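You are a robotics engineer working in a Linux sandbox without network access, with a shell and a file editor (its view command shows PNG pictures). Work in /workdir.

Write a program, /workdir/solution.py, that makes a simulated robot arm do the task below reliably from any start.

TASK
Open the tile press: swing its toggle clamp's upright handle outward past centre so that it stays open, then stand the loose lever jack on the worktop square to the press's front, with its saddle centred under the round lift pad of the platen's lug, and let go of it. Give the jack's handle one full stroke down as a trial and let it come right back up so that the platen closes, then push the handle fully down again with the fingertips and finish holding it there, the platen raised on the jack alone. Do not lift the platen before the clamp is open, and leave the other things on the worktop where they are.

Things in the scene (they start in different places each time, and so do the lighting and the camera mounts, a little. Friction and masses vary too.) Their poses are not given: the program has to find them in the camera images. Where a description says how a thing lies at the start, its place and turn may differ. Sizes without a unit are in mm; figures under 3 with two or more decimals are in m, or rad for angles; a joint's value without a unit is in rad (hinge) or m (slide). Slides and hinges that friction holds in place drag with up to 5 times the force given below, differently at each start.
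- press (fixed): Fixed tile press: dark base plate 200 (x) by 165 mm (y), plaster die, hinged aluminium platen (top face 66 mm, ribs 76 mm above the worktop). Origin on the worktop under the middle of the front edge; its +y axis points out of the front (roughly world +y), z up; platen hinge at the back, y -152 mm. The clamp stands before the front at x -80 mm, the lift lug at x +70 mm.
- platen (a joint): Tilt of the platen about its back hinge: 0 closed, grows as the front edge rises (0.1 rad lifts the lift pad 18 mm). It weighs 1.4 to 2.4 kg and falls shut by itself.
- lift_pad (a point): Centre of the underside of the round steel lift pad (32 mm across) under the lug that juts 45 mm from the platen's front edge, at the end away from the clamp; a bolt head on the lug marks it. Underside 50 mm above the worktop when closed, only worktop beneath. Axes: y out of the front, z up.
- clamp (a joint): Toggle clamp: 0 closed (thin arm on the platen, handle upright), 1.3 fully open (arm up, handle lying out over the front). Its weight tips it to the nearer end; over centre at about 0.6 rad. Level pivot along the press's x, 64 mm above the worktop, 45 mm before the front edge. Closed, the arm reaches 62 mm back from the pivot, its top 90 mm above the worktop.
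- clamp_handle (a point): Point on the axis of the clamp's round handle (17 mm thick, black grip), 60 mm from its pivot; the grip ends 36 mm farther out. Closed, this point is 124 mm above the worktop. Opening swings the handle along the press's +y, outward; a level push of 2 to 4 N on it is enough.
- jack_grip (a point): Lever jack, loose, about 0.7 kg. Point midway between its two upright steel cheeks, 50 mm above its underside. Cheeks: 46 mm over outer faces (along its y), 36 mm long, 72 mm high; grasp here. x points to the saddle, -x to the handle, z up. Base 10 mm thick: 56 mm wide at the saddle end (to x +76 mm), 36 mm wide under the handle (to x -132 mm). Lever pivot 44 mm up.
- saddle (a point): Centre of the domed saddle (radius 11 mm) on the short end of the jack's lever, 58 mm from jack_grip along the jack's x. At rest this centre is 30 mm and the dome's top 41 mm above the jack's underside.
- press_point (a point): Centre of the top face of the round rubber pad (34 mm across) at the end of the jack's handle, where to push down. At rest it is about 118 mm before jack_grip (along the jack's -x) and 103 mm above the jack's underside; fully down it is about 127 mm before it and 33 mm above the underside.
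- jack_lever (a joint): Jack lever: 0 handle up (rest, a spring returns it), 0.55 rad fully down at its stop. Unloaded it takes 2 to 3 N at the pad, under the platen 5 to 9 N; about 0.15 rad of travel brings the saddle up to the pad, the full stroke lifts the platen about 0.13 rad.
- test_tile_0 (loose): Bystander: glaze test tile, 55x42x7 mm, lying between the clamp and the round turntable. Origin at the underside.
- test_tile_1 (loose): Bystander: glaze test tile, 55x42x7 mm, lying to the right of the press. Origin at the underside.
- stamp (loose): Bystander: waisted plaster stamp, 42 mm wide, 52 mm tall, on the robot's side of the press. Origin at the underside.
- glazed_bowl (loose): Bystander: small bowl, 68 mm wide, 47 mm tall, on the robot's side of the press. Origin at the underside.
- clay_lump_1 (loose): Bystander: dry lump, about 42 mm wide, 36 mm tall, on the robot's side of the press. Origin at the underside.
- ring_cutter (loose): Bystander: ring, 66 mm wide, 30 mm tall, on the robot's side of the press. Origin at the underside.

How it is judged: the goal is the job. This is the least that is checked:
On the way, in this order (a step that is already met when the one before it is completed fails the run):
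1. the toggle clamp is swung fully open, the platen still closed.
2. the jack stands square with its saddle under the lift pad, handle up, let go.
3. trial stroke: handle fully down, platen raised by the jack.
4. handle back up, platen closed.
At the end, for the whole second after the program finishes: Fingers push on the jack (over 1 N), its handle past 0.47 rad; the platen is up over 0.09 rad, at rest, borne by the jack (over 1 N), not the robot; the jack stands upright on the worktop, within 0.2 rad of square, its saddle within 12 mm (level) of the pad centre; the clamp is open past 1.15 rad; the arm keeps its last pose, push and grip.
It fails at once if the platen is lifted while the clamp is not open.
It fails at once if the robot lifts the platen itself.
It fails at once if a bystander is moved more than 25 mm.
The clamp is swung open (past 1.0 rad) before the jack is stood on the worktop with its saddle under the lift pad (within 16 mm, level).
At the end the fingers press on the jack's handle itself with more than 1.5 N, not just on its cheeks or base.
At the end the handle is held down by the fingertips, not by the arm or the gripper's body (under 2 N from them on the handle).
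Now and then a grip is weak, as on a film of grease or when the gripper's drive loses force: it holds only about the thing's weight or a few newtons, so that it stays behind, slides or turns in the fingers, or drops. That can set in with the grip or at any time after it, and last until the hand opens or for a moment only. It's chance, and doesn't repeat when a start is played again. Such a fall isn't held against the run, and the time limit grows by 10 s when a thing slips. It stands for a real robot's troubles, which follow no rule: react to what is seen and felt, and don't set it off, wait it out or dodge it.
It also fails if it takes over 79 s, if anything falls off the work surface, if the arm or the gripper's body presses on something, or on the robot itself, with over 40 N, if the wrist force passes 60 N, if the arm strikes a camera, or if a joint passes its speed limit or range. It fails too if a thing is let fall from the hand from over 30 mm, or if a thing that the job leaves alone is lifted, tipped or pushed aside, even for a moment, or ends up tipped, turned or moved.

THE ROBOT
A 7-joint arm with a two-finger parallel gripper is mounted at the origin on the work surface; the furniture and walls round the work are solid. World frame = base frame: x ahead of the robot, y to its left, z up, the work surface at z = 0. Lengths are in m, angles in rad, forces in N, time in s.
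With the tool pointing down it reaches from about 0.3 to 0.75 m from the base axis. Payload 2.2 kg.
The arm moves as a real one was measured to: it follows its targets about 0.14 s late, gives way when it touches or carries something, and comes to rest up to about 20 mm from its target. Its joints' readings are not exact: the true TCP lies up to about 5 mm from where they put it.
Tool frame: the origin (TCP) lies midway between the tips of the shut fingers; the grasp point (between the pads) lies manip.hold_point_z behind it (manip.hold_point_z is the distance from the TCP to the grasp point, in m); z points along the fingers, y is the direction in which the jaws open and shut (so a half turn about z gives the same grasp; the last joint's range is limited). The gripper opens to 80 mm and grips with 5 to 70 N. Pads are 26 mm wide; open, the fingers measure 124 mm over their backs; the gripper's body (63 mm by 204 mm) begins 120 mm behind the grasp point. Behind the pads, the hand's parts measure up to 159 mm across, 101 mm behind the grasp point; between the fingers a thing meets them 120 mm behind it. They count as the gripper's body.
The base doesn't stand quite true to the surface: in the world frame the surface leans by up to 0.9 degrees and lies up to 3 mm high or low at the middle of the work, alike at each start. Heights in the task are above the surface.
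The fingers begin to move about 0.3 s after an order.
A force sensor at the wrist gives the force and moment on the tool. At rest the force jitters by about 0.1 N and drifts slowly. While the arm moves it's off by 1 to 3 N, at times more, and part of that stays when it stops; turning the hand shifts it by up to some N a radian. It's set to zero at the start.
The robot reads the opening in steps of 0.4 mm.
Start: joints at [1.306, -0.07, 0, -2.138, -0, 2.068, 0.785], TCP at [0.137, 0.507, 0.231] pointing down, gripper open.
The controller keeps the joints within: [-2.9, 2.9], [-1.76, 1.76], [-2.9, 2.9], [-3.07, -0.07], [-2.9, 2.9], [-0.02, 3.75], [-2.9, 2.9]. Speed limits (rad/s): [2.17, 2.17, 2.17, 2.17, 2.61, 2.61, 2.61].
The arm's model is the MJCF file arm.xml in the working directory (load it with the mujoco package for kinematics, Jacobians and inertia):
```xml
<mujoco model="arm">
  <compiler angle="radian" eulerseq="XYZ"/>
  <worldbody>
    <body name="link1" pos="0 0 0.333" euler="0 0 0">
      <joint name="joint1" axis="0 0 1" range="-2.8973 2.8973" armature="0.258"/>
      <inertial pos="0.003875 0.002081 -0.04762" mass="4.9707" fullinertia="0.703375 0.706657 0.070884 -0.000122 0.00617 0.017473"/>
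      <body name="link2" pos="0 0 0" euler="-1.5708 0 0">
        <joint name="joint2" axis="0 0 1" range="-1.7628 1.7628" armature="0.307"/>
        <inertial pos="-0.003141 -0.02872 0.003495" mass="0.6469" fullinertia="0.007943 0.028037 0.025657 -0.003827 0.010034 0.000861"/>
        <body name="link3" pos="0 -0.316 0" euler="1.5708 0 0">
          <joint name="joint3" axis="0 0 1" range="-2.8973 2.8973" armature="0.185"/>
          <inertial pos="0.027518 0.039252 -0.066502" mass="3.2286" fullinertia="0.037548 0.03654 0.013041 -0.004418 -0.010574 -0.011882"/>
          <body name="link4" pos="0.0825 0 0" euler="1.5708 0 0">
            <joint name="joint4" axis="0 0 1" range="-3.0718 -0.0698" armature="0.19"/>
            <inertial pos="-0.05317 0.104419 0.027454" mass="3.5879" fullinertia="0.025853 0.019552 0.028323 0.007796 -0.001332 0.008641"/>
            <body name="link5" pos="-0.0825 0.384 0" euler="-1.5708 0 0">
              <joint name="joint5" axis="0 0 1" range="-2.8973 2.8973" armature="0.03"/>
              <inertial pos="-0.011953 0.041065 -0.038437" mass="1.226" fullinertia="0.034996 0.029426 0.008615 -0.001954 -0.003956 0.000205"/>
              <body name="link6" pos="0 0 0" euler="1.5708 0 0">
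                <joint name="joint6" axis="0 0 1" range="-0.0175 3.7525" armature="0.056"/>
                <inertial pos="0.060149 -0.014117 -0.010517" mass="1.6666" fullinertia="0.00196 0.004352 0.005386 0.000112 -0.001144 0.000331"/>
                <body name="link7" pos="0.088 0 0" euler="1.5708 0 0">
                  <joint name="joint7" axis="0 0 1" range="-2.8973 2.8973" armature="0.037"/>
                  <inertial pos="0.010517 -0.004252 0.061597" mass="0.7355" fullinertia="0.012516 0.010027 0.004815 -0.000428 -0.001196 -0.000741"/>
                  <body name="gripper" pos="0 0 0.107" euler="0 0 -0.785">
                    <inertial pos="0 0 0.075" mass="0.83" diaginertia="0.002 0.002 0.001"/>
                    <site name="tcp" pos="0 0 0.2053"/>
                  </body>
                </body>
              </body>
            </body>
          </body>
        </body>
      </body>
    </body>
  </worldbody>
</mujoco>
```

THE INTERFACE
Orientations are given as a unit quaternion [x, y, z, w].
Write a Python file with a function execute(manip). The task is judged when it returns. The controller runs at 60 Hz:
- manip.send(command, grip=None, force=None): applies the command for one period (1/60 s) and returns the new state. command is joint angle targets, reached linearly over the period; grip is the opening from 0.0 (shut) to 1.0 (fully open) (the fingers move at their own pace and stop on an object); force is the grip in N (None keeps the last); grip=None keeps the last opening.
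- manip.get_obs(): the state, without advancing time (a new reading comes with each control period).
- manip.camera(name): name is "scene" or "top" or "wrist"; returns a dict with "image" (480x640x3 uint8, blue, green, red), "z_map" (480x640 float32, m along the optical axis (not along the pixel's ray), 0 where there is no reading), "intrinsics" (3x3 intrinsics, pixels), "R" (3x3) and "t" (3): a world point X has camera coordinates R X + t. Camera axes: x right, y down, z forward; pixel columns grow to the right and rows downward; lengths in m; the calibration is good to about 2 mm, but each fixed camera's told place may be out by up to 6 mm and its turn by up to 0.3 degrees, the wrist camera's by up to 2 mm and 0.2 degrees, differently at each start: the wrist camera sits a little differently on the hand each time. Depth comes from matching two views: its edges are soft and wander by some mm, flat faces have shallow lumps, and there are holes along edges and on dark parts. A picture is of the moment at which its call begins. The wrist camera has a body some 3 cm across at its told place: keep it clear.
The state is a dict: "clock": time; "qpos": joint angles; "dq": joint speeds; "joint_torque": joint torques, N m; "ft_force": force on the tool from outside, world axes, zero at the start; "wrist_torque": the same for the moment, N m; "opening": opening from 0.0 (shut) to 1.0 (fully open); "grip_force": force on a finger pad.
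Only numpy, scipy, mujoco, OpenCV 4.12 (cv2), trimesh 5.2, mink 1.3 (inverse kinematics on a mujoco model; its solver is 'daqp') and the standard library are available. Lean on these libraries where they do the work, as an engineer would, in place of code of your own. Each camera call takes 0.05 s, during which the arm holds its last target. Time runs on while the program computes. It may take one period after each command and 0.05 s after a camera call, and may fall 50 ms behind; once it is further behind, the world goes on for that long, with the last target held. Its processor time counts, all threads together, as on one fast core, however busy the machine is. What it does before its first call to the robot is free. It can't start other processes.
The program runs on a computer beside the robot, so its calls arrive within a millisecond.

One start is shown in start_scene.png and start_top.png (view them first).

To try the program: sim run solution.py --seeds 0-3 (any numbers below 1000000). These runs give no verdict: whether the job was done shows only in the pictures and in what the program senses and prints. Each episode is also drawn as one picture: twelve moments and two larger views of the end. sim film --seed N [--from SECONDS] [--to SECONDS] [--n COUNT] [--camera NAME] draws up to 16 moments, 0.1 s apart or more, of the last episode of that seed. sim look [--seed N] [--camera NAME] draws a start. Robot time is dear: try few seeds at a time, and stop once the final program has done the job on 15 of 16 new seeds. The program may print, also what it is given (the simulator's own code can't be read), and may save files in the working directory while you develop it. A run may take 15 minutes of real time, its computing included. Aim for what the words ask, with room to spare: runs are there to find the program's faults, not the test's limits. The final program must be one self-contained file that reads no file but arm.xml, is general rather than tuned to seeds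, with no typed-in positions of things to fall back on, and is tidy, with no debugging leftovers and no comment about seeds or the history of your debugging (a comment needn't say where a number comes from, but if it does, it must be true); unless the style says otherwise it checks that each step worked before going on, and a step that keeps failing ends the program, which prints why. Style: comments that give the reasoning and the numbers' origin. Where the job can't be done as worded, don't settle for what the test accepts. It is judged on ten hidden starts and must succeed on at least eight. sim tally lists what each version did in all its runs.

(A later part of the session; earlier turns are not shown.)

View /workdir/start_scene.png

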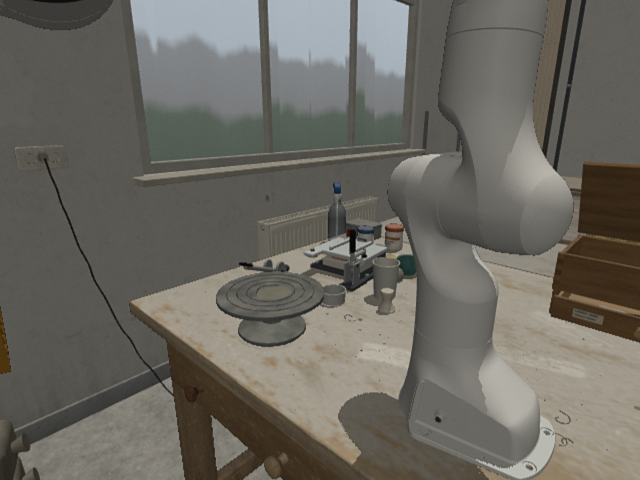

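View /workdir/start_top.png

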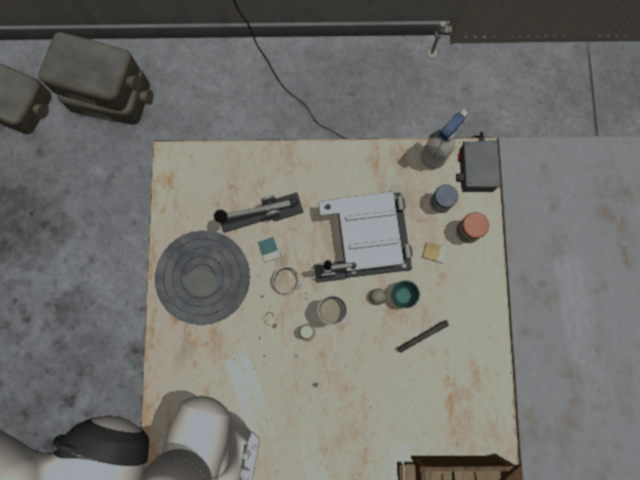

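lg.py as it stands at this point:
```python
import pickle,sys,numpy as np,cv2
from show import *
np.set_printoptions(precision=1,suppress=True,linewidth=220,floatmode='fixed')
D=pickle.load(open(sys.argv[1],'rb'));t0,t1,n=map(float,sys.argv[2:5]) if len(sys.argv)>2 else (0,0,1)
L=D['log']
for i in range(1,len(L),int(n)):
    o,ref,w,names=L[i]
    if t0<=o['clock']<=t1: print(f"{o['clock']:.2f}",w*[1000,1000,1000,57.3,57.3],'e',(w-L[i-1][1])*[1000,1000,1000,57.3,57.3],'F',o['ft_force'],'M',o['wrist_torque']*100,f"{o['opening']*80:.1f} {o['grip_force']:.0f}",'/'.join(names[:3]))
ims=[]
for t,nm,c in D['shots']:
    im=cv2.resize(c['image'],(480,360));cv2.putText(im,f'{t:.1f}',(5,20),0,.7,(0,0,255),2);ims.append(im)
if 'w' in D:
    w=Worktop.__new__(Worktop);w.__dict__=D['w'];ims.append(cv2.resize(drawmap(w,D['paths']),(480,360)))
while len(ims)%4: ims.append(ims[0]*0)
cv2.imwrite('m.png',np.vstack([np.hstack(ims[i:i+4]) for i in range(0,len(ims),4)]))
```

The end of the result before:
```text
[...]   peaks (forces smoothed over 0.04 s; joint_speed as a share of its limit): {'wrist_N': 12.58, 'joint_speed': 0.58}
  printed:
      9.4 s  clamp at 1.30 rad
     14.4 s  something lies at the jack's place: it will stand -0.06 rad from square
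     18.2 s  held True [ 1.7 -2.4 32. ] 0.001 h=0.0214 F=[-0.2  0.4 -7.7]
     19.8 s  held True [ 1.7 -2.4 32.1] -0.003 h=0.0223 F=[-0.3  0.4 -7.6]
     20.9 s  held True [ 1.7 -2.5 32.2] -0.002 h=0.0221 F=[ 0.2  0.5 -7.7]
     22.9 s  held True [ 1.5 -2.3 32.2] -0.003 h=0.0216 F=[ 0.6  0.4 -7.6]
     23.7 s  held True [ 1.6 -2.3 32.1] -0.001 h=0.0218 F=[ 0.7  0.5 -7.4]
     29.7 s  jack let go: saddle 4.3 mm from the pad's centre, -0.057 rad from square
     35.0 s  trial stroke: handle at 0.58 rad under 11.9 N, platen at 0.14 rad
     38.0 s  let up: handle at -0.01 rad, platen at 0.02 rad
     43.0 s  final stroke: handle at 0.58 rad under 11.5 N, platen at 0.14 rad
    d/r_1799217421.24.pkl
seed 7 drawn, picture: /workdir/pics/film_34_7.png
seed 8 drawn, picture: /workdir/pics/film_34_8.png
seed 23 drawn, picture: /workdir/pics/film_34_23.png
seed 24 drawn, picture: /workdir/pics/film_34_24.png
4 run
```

```bash
cd /workdir; python lg.py d/r_1799217469.07.pkl 15 17 8 | cut -c1-170;python lg.py d/r_1799217469.07.pkl 21.4 23.4 8 | cut -c1-170; python lg.py d/r_1799217469.07.pkl 38 42.2 8 | cut -c1-170; cp m.png m0.png;  python lg.py d/r_1799217424.05.pkl 25 30 8 | cut -c1-170
```

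View /workdir/m0.png

View /workdir/m.png

```text
15.00 [625.6 -76.7  31.2  59.5   0.0] e [ 0.1 -0.0  0.0 -0.0  0.0] F [-0.0  0.1  0.0] M [-0.4 -0.4  0.4] 69.4 0 hold/fingers/grasp
15.13 [625.6 -76.6  31.2  59.5   0.0] e [ 0.1  0.0  0.0 -0.0  0.0] F [-0.0  0.3 -0.1] M [-0.5  0.9 -1.2] 56.2 0 hold/fingers/grasp
15.27 [625.9 -76.6  31.3  59.5  -0.0] e [ 0.4  0.0  0.1 -0.1 -0.0] F [-0.1 -0.8  1.3] M [-35.8  19.2  -0.9] 43.6 65 hold/fingers/grasp
15.40 [625.9 -76.5  31.3  59.5  -0.0] e [ 0.4  0.1  0.1 -0.0 -0.0] F [-0.0 -0.2  0.7] M [-14.8   4.8  -0.8] 43.6 65 hold/fingers/grasp
15.53 [625.9 -76.5  31.3  59.5  -0.0] e [ 0.4  0.1 -0.1 -0.0 -0.0] F [-0.0 -0.1  0.5] M [-11.3   3.3  -0.4] 43.3 59 move/carry/put_in
15.67 [626.0 -76.5  31.5  59.5  -0.0] e [ 0.4  0.1 -2.3 -0.0 -0.0] F [ 0.6  0.3 -5.4] M [ -5.4 -19.2  -0.5] 43.3 58 move/carry/put_in
15.80 [624.8 -76.3  34.5  59.5   0.0] e [-0.8  0.3 -5.7 -0.0  0.0] F [ 0.1 -0.2 -6.1] M [-5.5 -6.0 -1.5] 43.3 58 move/carry/put_in
15.93 [624.8 -76.0  45.3  59.5   0.0] e [-0.9  0.6 -2.5 -0.0  0.0] F [-0.1  0.3 -5.0] M [1.8 3.2 1.2] 42.6 58 move/carry/put_in
16.07 [624.9 -75.9  52.5  59.5  -0.0] e [-0.8  0.7  0.3 -0.0 -0.0] F [-0.3  0.2 -4.6] M [ 1.2  0.1 -1.6] 41.5 58 move/carry/put_in
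16.20 [624.9 -75.9  52.9  59.5  -0.0] e [-0.8  0.7 -0.2 -0.0 -0.0] F [-0.5  0.4 -3.6] M [5.9 9.1 1.3] 41.5 58 move/carry/put_in
16.48 [625.0 -75.8  53.0  59.5  -0.1] e [-0.8  0.7 -0.0 -0.0 -0.1] F [-0.2  0.2 -4.1] M [-5.3 -1.3 -3.2] 41.5 58 move/set_down/put_in
16.62 [624.9 -75.8  53.0  59.5  -0.1] e [-0.8  0.7  1.6 -0.0 -0.1] F [-1.0  0.6 -0.0] M [ 6.6 22.9  0.7] 41.5 58 move/set_down/put_in
16.75 [625.3 -75.7  53.0  59.6  -0.1] e [ 0.4  0.1  0.1  0.0 -0.1] F [-0.1 -0.5 -1.5] M [-16.2   4.3  -1.8] 41.5 58 hold/fingers/put_in
16.88 [625.3 -75.7  53.0  59.6  -0.1] e [ 0.5  0.2  0.1  0.0 -0.1] F [ 0.2  0.1 -1.8] M [-6.0 -7.4 -0.2] 41.5 58 hold/fingers/put_in
21.48 [623.2 -75.1  31.2  59.1   0.0] e [ 0.1  0.2  0.1 -0.1  0.0] F [-0.1  0.2  0.1] M [ 0.8 -0.3 -0.0] 56.2 0 hold/fingers/grasp
21.61 [623.5 -75.1  31.3  59.1  -0.0] e [ 0.4  0.1  0.2 -0.1 -0.0] F [-0.8 -0.4  1.5] M [-19.9  19.3  -5.5] 43.3 61 hold/fingers/grasp
21.74 [623.5 -75.1  31.3  59.1  -0.0] e [ 0.4  0.1  0.2 -0.1 -0.0] F [-0.7 -0.1  1.4] M [-11.2  14.7  -8.9] 43.3 65 hold/fingers/grasp
21.88 [623.5 -75.1  31.3  59.2  -0.0] e [ 0.4  0.1  0.0 -0.1 -0.0] F [-0.7  0.1  0.9] M [-1.9 12.3 -4.9] 44.4 28 move/carry/put_in
22.01 [623.6 -75.1  31.5  59.2  -0.0] e [ 0.4  0.1 -2.2 -0.0 -0.0] F [ 0.6 -0.1 -3.0] M [ -8.5 -17.1  -3.3] 44.4 28 move/carry/put_in
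22.14 [623.3 -75.2  36.3  59.2  -0.0] e [ 0.1  0.1 -3.9 -0.0 -0.0] F [ 0.5 -0.1 -3.4] M [ -7.6 -14.4  -0.8] 44.4 28 move/carry/put_in
22.27 [623.3 -75.0  46.6  59.2  -0.0] e [-0.1  0.2 -1.1 -0.0 -0.0] F [ 0.4  0.0 -2.1] M [ -5.4 -10.0  -2.4] 43.6 28 move/carry/put_in
22.41 [623.2 -75.0  52.4  59.3  -0.0] e [-0.2  0.3  0.2  0.0 -0.0] F [ 0.5  0.2 -2.1] M [ -5.9 -19.8  -2.1] 43.3 28 move/carry/put_in
22.54 [623.3 -75.1  52.7  59.3  -0.0] e [-0.2  0.2 -0.4  0.0 -0.0] F [ 0.6  0.3 -1.9] M [ -0.6 -20.0  -4.2] 43.3 28 move/carry/put_in
22.82 [623.3 -75.0  52.9  59.3  -0.1] e [-0.2  0.3 -0.2  0.0 -0.1] F [ 0.1 -0.4 -1.5] M [-18.7  -5.2  -3.2] 43.3 28 move/set_down/put_in
22.96 [623.2 -75.1  52.8  59.3  -0.1] e [-0.3  0.3  1.4  0.0 -0.1] F [-0.0 -0.2  1.7] M [-10.7  -1.5  -3.0] 43.3 28 move/set_down/put_in
23.09 [623.2 -75.0  53.0  59.3  -0.1] e [ 0.1  0.0  0.2  0.0 -0.1] F [-0.2  0.0 -0.9] M [-7.4 -2.5 -0.8] 43.3 28 hold/fingers/put_in
23.23 [623.2 -75.0  53.0  59.3  -0.1] e [ 0.1  0.0  0.2  0.0 -0.1] F [-0.2 -0.3 -1.0] M [-14.5  -1.2  -3.0] 43.3 28 hold/fingers/put_in
23.36 [623.2 -75.0  53.0  59.3  -0.1] e [ 0.1  0.0  0.2  0.0 -0.1] F [0.1 0.3 0.1] M [-0.3 -3.1 -1.0] 49.4 0 hold/fingers/put_in
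38.07 [600.7 -16.5 145.6  95.4   0.1] e [-0.3 -0.8 -0.2  0.0  0.1] F [ 0.3 -0.2 -0.0] M [-1.9 -5.0  1.6] 0.4 0 move/stroke_down/run
38.20 [600.7 -16.4 145.6  95.4   0.1] e [-0.3 -0.6  0.3  0.0  0.1] F [ 0.4 -0.3  0.0] M [-4.5 -5.8  0.4] 0.4 0 move/stroke_down/run
38.33 [600.6 -16.2 143.5  95.4   0.0] e [-0.5 -0.4  1.6  0.0  0.0] F [ 0.3 -0.0  0.3] M [-2.3 -4.5 -0.3] 0.4 0 move/stroke_down/run
38.47 [600.5 -15.9 136.7  95.3   0.0] e [-0.5 -0.2  1.0  0.0  0.0] F [ 0.2 -0.3 -0.1] M [-2.6 -4.9  0.6] 0.4 0 move/stroke_down/run
38.60 [600.9 -15.8 129.7  95.3   0.0] e [-0.1 -0.1  0.6 -0.0  0.0] F [ 0.3 -0.1  0.3] M [-2.7 -5.3  1.0] 0.4 0 move/stroke_down/run
38.73 [601.0 -15.8 123.4  95.3   0.0] e [-0.0 -0.1  1.0 -0.0  0.0] F [ 0.6 -0.0  0.1] M [-4.4 -5.1  1.6] 0.4 0 move/stroke_down/run
38.87 [600.9 -15.7 116.8  95.3   0.0] e [-0.1  0.0  1.0 -0.0  0.0] F [ 0.7 -0.4  0.2] M [-3.4 -4.7  0.4] 0.4 0 move/stroke_down/run
39.00 [601.0 -15.5 110.0  95.3   0.0] e [-0.0 -0.0  0.8 -0.0  0.0] F [ 0.1 -0.5  0.1] M [-7.3 -3.9  1.6] 0.4 0 move/stroke_down/run
39.13 [601.0 -13.9 103.5  95.4   0.0] e [0.1 0.3 0.7 0.1 0.0] F [ 0.3 -0.6  1.0] M [-18.8  -1.1  -0.5] 0.4 1 move/stroke_down/run
39.27 [600.9 -11.8  98.2  95.4   0.0] e [0.2 0.1 1.6 0.0 0.0] F [ 0.2 -0.5  1.6] M [-5.9  3.2  1.0] 0.4 1 move/stroke_down/run
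39.40 [600.5  -9.7  92.0  95.3  -0.0] e [ 0.1  0.0  1.7  0.0 -0.0] F [-0.1 -0.2  1.9] M [7.1 1.2 0.5] 0.4 1 move/stroke_down/run
39.53 [600.3  -7.3  85.0  95.4  -0.0] e [ 0.0  0.4  1.1  0.0 -0.0] F [ 0.3 -0.0  1.6] M [13.9  6.6  0.8] 0.4 1 move/stroke_down/run
39.67 [600.3  -5.8  79.6  95.4  -0.0] e [ 0.2  0.2  2.1  0.0 -0.0] F [-1.1  0.1  5.8] M [10.3 41.2  1.1] 0.4 3 move/stroke_down/run
39.80 [600.0  -4.6  74.9  95.3  -0.0] e [ 0.0  0.0  4.0  0.0 -0.0] F [-1.5  0.6  6.5] M [22.8 32.7  1.5] 0.4 3 move/stroke_down/run
39.93 [599.8  -2.9  66.6  95.4  -0.0] e [-0.1  0.6  2.2  0.0 -0.0] F [-1.3  1.6  5.7] M [39.3 38.3  1.2] 0.4 3 move/stroke_down/run
40.07 [599.9  -1.9  58.7  95.4  -0.1] e [ 0.1  0.8  0.9  0.0 -0.1] F [-0.2  1.7  6.1] M [53.5 34.2  1.9] 0.4 3 move/stroke_down/run
40.20 [600.2  -1.6  53.1  95.4  -0.1] e [ 0.4  0.6  1.2  0.1 -0.1] F [-0.8  2.0  6.5] M [69.6 29.0  0.3] 0.4 3 move/stroke_down/run
40.33 [600.1  -1.5  49.9  95.4  -0.1] e [ 0.4  0.5  0.8  0.1 -0.1] F [-0.7  2.7  6.3] M [82.6 22.6  0.4] 0.4 3 move/stroke_down/run
40.47 [600.1  -1.5  49.3  95.4  -0.1] e [ 0.3  0.5  0.6  0.1 -0.1] F [-0.4  2.8  6.3] M [82.4 20.3  0.7] 0.4 3 move/stroke_down/run
40.60 [600.0  -1.5  49.2  95.4  -0.1] e [ 0.3  0.5  0.9  0.1 -0.1] F [-0.4  2.6  7.0] M [85.4 19.6  1.3] 0.4 3 move/stroke_down/run
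40.73 [600.0  -1.5  46.4  95.4  -0.1] e [ 0.3  0.4  0.5  0.1 -0.1] F [-0.3  3.5  6.3] M [95.6 21.4  0.2] 0.4 3 move/stroke_down/run
40.87 [600.0  -1.4  42.9  95.4  -0.1] e [ 0.3  0.5 -0.3  0.1 -0.1] F [-0.2  3.2  6.7] M [101.7  20.7   0.9] 0.4 3 move/stroke_down/run
41.00 [600.1  -1.5  40.9  95.4  -0.0] e [ 0.3  0.5  0.4  0.1 -0.0] F [-0.2  2.9  6.6] M [87.0 15.0  1.8] 0.4 3 move/stroke_down/run
41.13 [600.0  -1.6  38.5  95.4  -0.0] e [ 0.3  0.6  0.7  0.0 -0.0] F [-0.3  3.1  6.5] M [88.8 10.7  0.1] 0.4 3 move/stroke_down/run
41.27 [600.0  -1.7  35.5  95.4  -0.0] e [ 0.3  0.7  0.3  0.0 -0.0] F [-0.1  2.9  6.2] M [86.3  8.9  0.8] 0.4 3 move/stroke_down/run
41.40 [600.0  -1.9  32.8  95.4  -0.0] e [ 0.2  0.7  0.2  0.0 -0.0] F [-0.1  3.3  6.4] M [96.3  9.6  0.1] 0.4 4 move/stroke_down/run
41.53 [600.1  -2.2  30.4  95.3  -0.0] e [ 0.3  0.8  0.4  0.0 -0.0] F [-0.7  3.9  8.8] M [113.5  25.2  -0.4] 0.4 5 move/stroke_down/run
41.67 [600.2  -2.3  29.7  95.3  -0.0] e [ 0.3  1.1  2.4  0.0 -0.0] F [-1.2  4.6 11.4] M [127.5  40.5   0.9] 0.4 6 move/stroke_down/run
41.80 [600.3  -2.3  29.2  95.3  -0.0] e [ 0.1 -0.1 -0.4 -0.1 -0.0] F [-1.6  4.6 12.0] M [131.3  44.9   1.5] 0.4 6 hold/stroke_down/run
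41.93 [600.3  -2.3  29.2  95.3  -0.0] e [ 0.1 -0.0 -0.4 -0.1 -0.0] F [-1.5  4.5 12.1] M [130.9  44.5   0.7] 0.4 6 hold/stroke_down/run
42.07 [600.3  -2.3  29.2  95.3  -0.0] e [ 0.1 -0.0 -0.4 -0.1 -0.0] F [-1.4  4.4 12.0] M [130.5  46.0   0.3] 0.4 6 hold/stroke_down/run
25.08 [ 690.6  -67.3   53.7 -103.3    0.1] e [-0.5  1.0 -0.0 -0.1  0.2] F [-0.4 -0.5 -6.2] M [ -1.8 -10.8   0.3] 43.6 65 move/put_in/place_jack
25.22 [ 691.0  -67.8   53.7 -103.3    0.1] e [-0.0  0.9  0.0 -0.1  0.2] F [-0.3  0.0 -6.4] M [  9.8 -12.7  -0.1] 43.6 65 move/put_in/place_jack
25.35 [ 690.9  -71.6   53.6 -103.3    0.1] e [ 0.7  0.9 -0.1 -0.1  0.2] F [-0.1  0.5 -6.3] M [  8.9 -17.7  -0.2] 43.6 65 move/put_in/place_jack
25.48 [ 688.7  -80.1   53.3 -103.3    0.1] e [ 0.7  1.0 -0.4 -0.1  0.2] F [-0.3 -0.6 -6.5] M [-4.6 -7.7 -0.7] 43.6 65 move/put_in/place_jack
25.62 [ 686.3  -87.9   53.7 -103.3   -0.0] e [ 0.0  0.6 -0.0 -0.1  0.1] F [-1.0 -1.4 -6.2] M [-16.6  -1.7   0.2] 43.6 65 move/put_in/place_jack
25.75 [ 685.9  -90.0   53.8 -103.2   -0.0] e [ 0.1  0.6  0.1 -0.0  0.1] F [-0.6 -0.5 -6.3] M [-3.8 -5.6 -1.5] 43.6 65 move/put_in/place_jack
25.88 [ 685.9  -90.0   53.8 -103.2   -0.0] e [ 0.1  0.7  0.1 -0.0  0.1] F [-0.7  0.0 -6.5] M [ 5.2 -6.0 -1.1] 43.6 65 move/slide/put_in
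26.02 [ 685.8  -90.1   53.7 -103.2   -0.1] e [ 0.0  0.6  0.6 -0.0  0.0] F [-0.5 -0.4 -6.3] M [ -1.8 -11.5  -1.9] 43.6 65 move/slide/put_in
26.15 [ 685.3  -90.2   51.3 -103.2   -0.1] e [-0.5  0.5  1.5 -0.0  0.0] F [-0.6 -0.5 -5.6] M [ 2.1 -9.8 -1.3] 43.6 65 move/slide/put_in
26.28 [ 685.1  -90.4   44.5 -103.2   -0.1] e [-0.7  0.4  0.8 -0.0  0.0] F [-1.4 -0.5 -6.4] M [ 0.5 -5.7 -0.3] 43.6 65 move/slide/put_in
26.42 [ 685.4  -90.6   37.8 -103.2   -0.1] e [-0.4  0.1 -0.0 -0.0 -0.0] F [-0.8 -0.2 -6.8] M [ 1.5 -9.8 -0.8] 43.6 65 move/slide/put_in
26.55 [ 685.5  -90.7   34.9 -103.2   -0.1] e [-0.2  0.0 -0.1 -0.0 -0.0] F [-0.5 -0.4 -6.6] M [ 0.6 -8.7 -1.8] 43.6 65 move/slide/put_in
26.68 [ 685.6  -90.7   34.9 -103.2   -0.1] e [-0.2 -0.0  0.2 -0.0 -0.0] F [-0.5 -0.4 -6.2] M [  1.7 -10.4  -1.2] 43.6 65 move/slide/put_in
26.82 [ 685.6  -90.7   34.9 -103.2   -0.1] e [-0.2  0.0  0.2 -0.0 -0.0] F [-0.6 -0.1 -6.3] M [ 2.7 -9.6 -0.4] 43.6 65 move/slide/put_in
26.95 [ 685.5  -92.3   34.9 -103.2   -0.1] e [ 0.1  0.1  0.3  0.0 -0.0] F [-0.7 -0.0 -6.7] M [11.7 -7.0  1.2] 43.6 65 move/slide/put_in
27.08 [ 685.1  -97.8   34.8 -103.2   -0.1] e [ 0.8 -0.5  0.2  0.0 -0.0] F [-0.6 -0.5 -6.2] M [ -2.7 -12.2  -1.4] 43.6 65 move/slide/put_in
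27.22 [ 683.4 -103.4   34.0 -103.2   -0.1] e [ 0.7  0.3 -0.7  0.0 -0.0] F [-0.3 -0.5 -6.8] M [ 1.5 -6.5 -0.1] 43.6 65 move/slide/put_in
27.35 [ 682.1 -109.2   33.9 -103.2   -0.1] e [ 0.9  1.0 -0.8  0.0 -0.0] F [-0.4  0.1 -6.6] M [  3.1 -11.3  -1.2] 43.6 65 move/slide/put_in
27.48 [ 680.3 -116.1   34.4 -103.2   -0.1] e [ 0.6  0.5 -0.2  0.0 -0.0] F [-0.9 -0.2 -6.2] M [-0.2 -7.9 -1.3] 43.6 65 move/slide/put_in
27.62 [ 678.5 -122.6   34.6 -103.2   -0.1] e [ 0.3  0.5 -0.1 -0.0  0.0] F [-0.6 -0.2 -6.3] M [-1.4 -9.0 -0.5] 43.6 65 move/slide/put_in
27.75 [ 677.1 -128.2   34.4 -103.2   -0.1] e [ 0.3  0.5 -0.3  0.0 -0.0] F [-1.0 -0.7 -6.3] M [-5.1 -6.3 -0.9] 43.6 65 move/slide/put_in
27.88 [ 676.5 -131.5   34.4 -103.2   -0.1] e [ 0.3 -0.1 -0.3  0.0 -0.0] F [-0.7 -0.8 -6.3] M [-7.6 -7.0 -0.8] 43.6 65 move/slide/put_in
28.02 [ 676.5 -131.7   34.4 -103.2   -0.1] e [ 0.3 -0.1 -0.2 -0.0 -0.0] F [-0.6 -0.5 -6.4] M [-4.2 -9.8 -0.2] 43.6 65 move/slide/put_in
28.15 [ 676.5 -131.7   34.4 -103.2   -0.1] e [ 0.3 -0.1 -0.1 -0.0 -0.0] F [-0.6 -0.2 -6.1] M [  4.3 -11.8   0.5] 43.6 65 move/set_down/put_in
28.28 [ 676.1 -131.6   33.2 -103.2   -0.1] e [-0.1 -0.1  1.1 -0.0 -0.0] F [-0.2 -0.0 -6.1] M [ -3.6 -12.8  -0.0] 43.6 65 move/set_down/put_in
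28.42 [ 675.8 -131.6   32.3 -103.2   -0.1] e [ 0.0  0.0 -0.0 -0.0 -0.0] F [-1.7  0.3 -1.4] M [22.3 25.4 -1.1] 43.6 65 hold/fingers/put_in
28.55 [ 675.8 -131.6   32.3 -103.2   -0.1] e [ 0.1 -0.0  0.0  0.0 -0.0] F [-0.5  0.1 -2.8] M [22.7 -7.4 -0.7] 43.6 65 hold/fingers/put_in
28.68 [ 675.8 -131.6   32.3 -103.2   -0.1] e [ 0.1 -0.0  0.0  0.0 -0.0] F [-0.5  0.1 -2.7] M [21.2 -7.9 -2.2] 43.6 65 hold/fingers/put_in
28.82 [ 676.2 -131.7   32.8 -103.2   -0.1] e [ 0.4 -0.1  0.5  0.0 -0.0] F [-0.5 -0.1 -0.0] M [ 12.2 -12.0   0.2] 52.9 0 hold/fingers/put_in
28.95 [ 676.6 -131.8   33.5 -103.2   -0.1] e [ 0.8 -0.1  1.2  0.0 -0.0] F [-0.8 -0.4 -0.3] M [ 9.9 -7.4 -0.5] 65.8 0 hold/fingers/put_in
29.08 [ 676.6 -131.8   33.5 -103.2   -0.1] e [ 0.8 -0.1  1.2  0.0 -0.0] F [-0.6 -0.3  0.2] M [ 10.1 -10.6  -1.0] 78.0 0 hold/fingers/put_in
29.22 [ 676.6 -131.8   33.5 -103.2   -0.1] e [ 0.8 -0.1  1.2  0.0 -0.0] F [-0.6 -0.3 -0.1] M [ 10.8 -11.2  -2.2] 79.8 0 hold/fingers/put_in
29.35 [ 676.6 -131.8   33.5 -103.2   -0.1] e [ 0.8 -0.1  0.9  0.0 -0.0] F [-0.4 -0.3 -0.1] M [ 10.3 -13.8  -1.9] 80.1 0 move/rise/put_in
29.48 [ 675.9 -131.5   36.5 -103.2   -0.1] e [ 0.1  0.1 -2.7  0.0 -0.0] F [-0.5  0.1 -1.3] M [ 12.7 -10.1  -1.3] 80.1 0 move/rise/put_in
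29.62 [ 676.1 -131.1   55.4 -103.2   -0.1] e [ 0.3  0.5 -3.8  0.0  0.0] F [-0.5 -0.6 -0.0] M [ 11.4 -13.2  -2.0] 80.1 0 move/rise/put_in
29.75 [ 675.8 -131.2   83.7 -103.2   -0.1] e [ 0.1  0.4 -1.9  0.0  0.1] F [-0.3 -0.5  0.1] M [ 10.2 -12.4  -1.3] 80.1 0 move/rise/put_in
29.88 [ 675.4 -131.3  108.8 -103.2   -0.0] e [-0.4  0.3 -3.4 -0.0  0.1] F [-0.5 -0.8 -1.2] M [10.8 -9.0 -2.0] 80.1 0 move/rise/put_in
```

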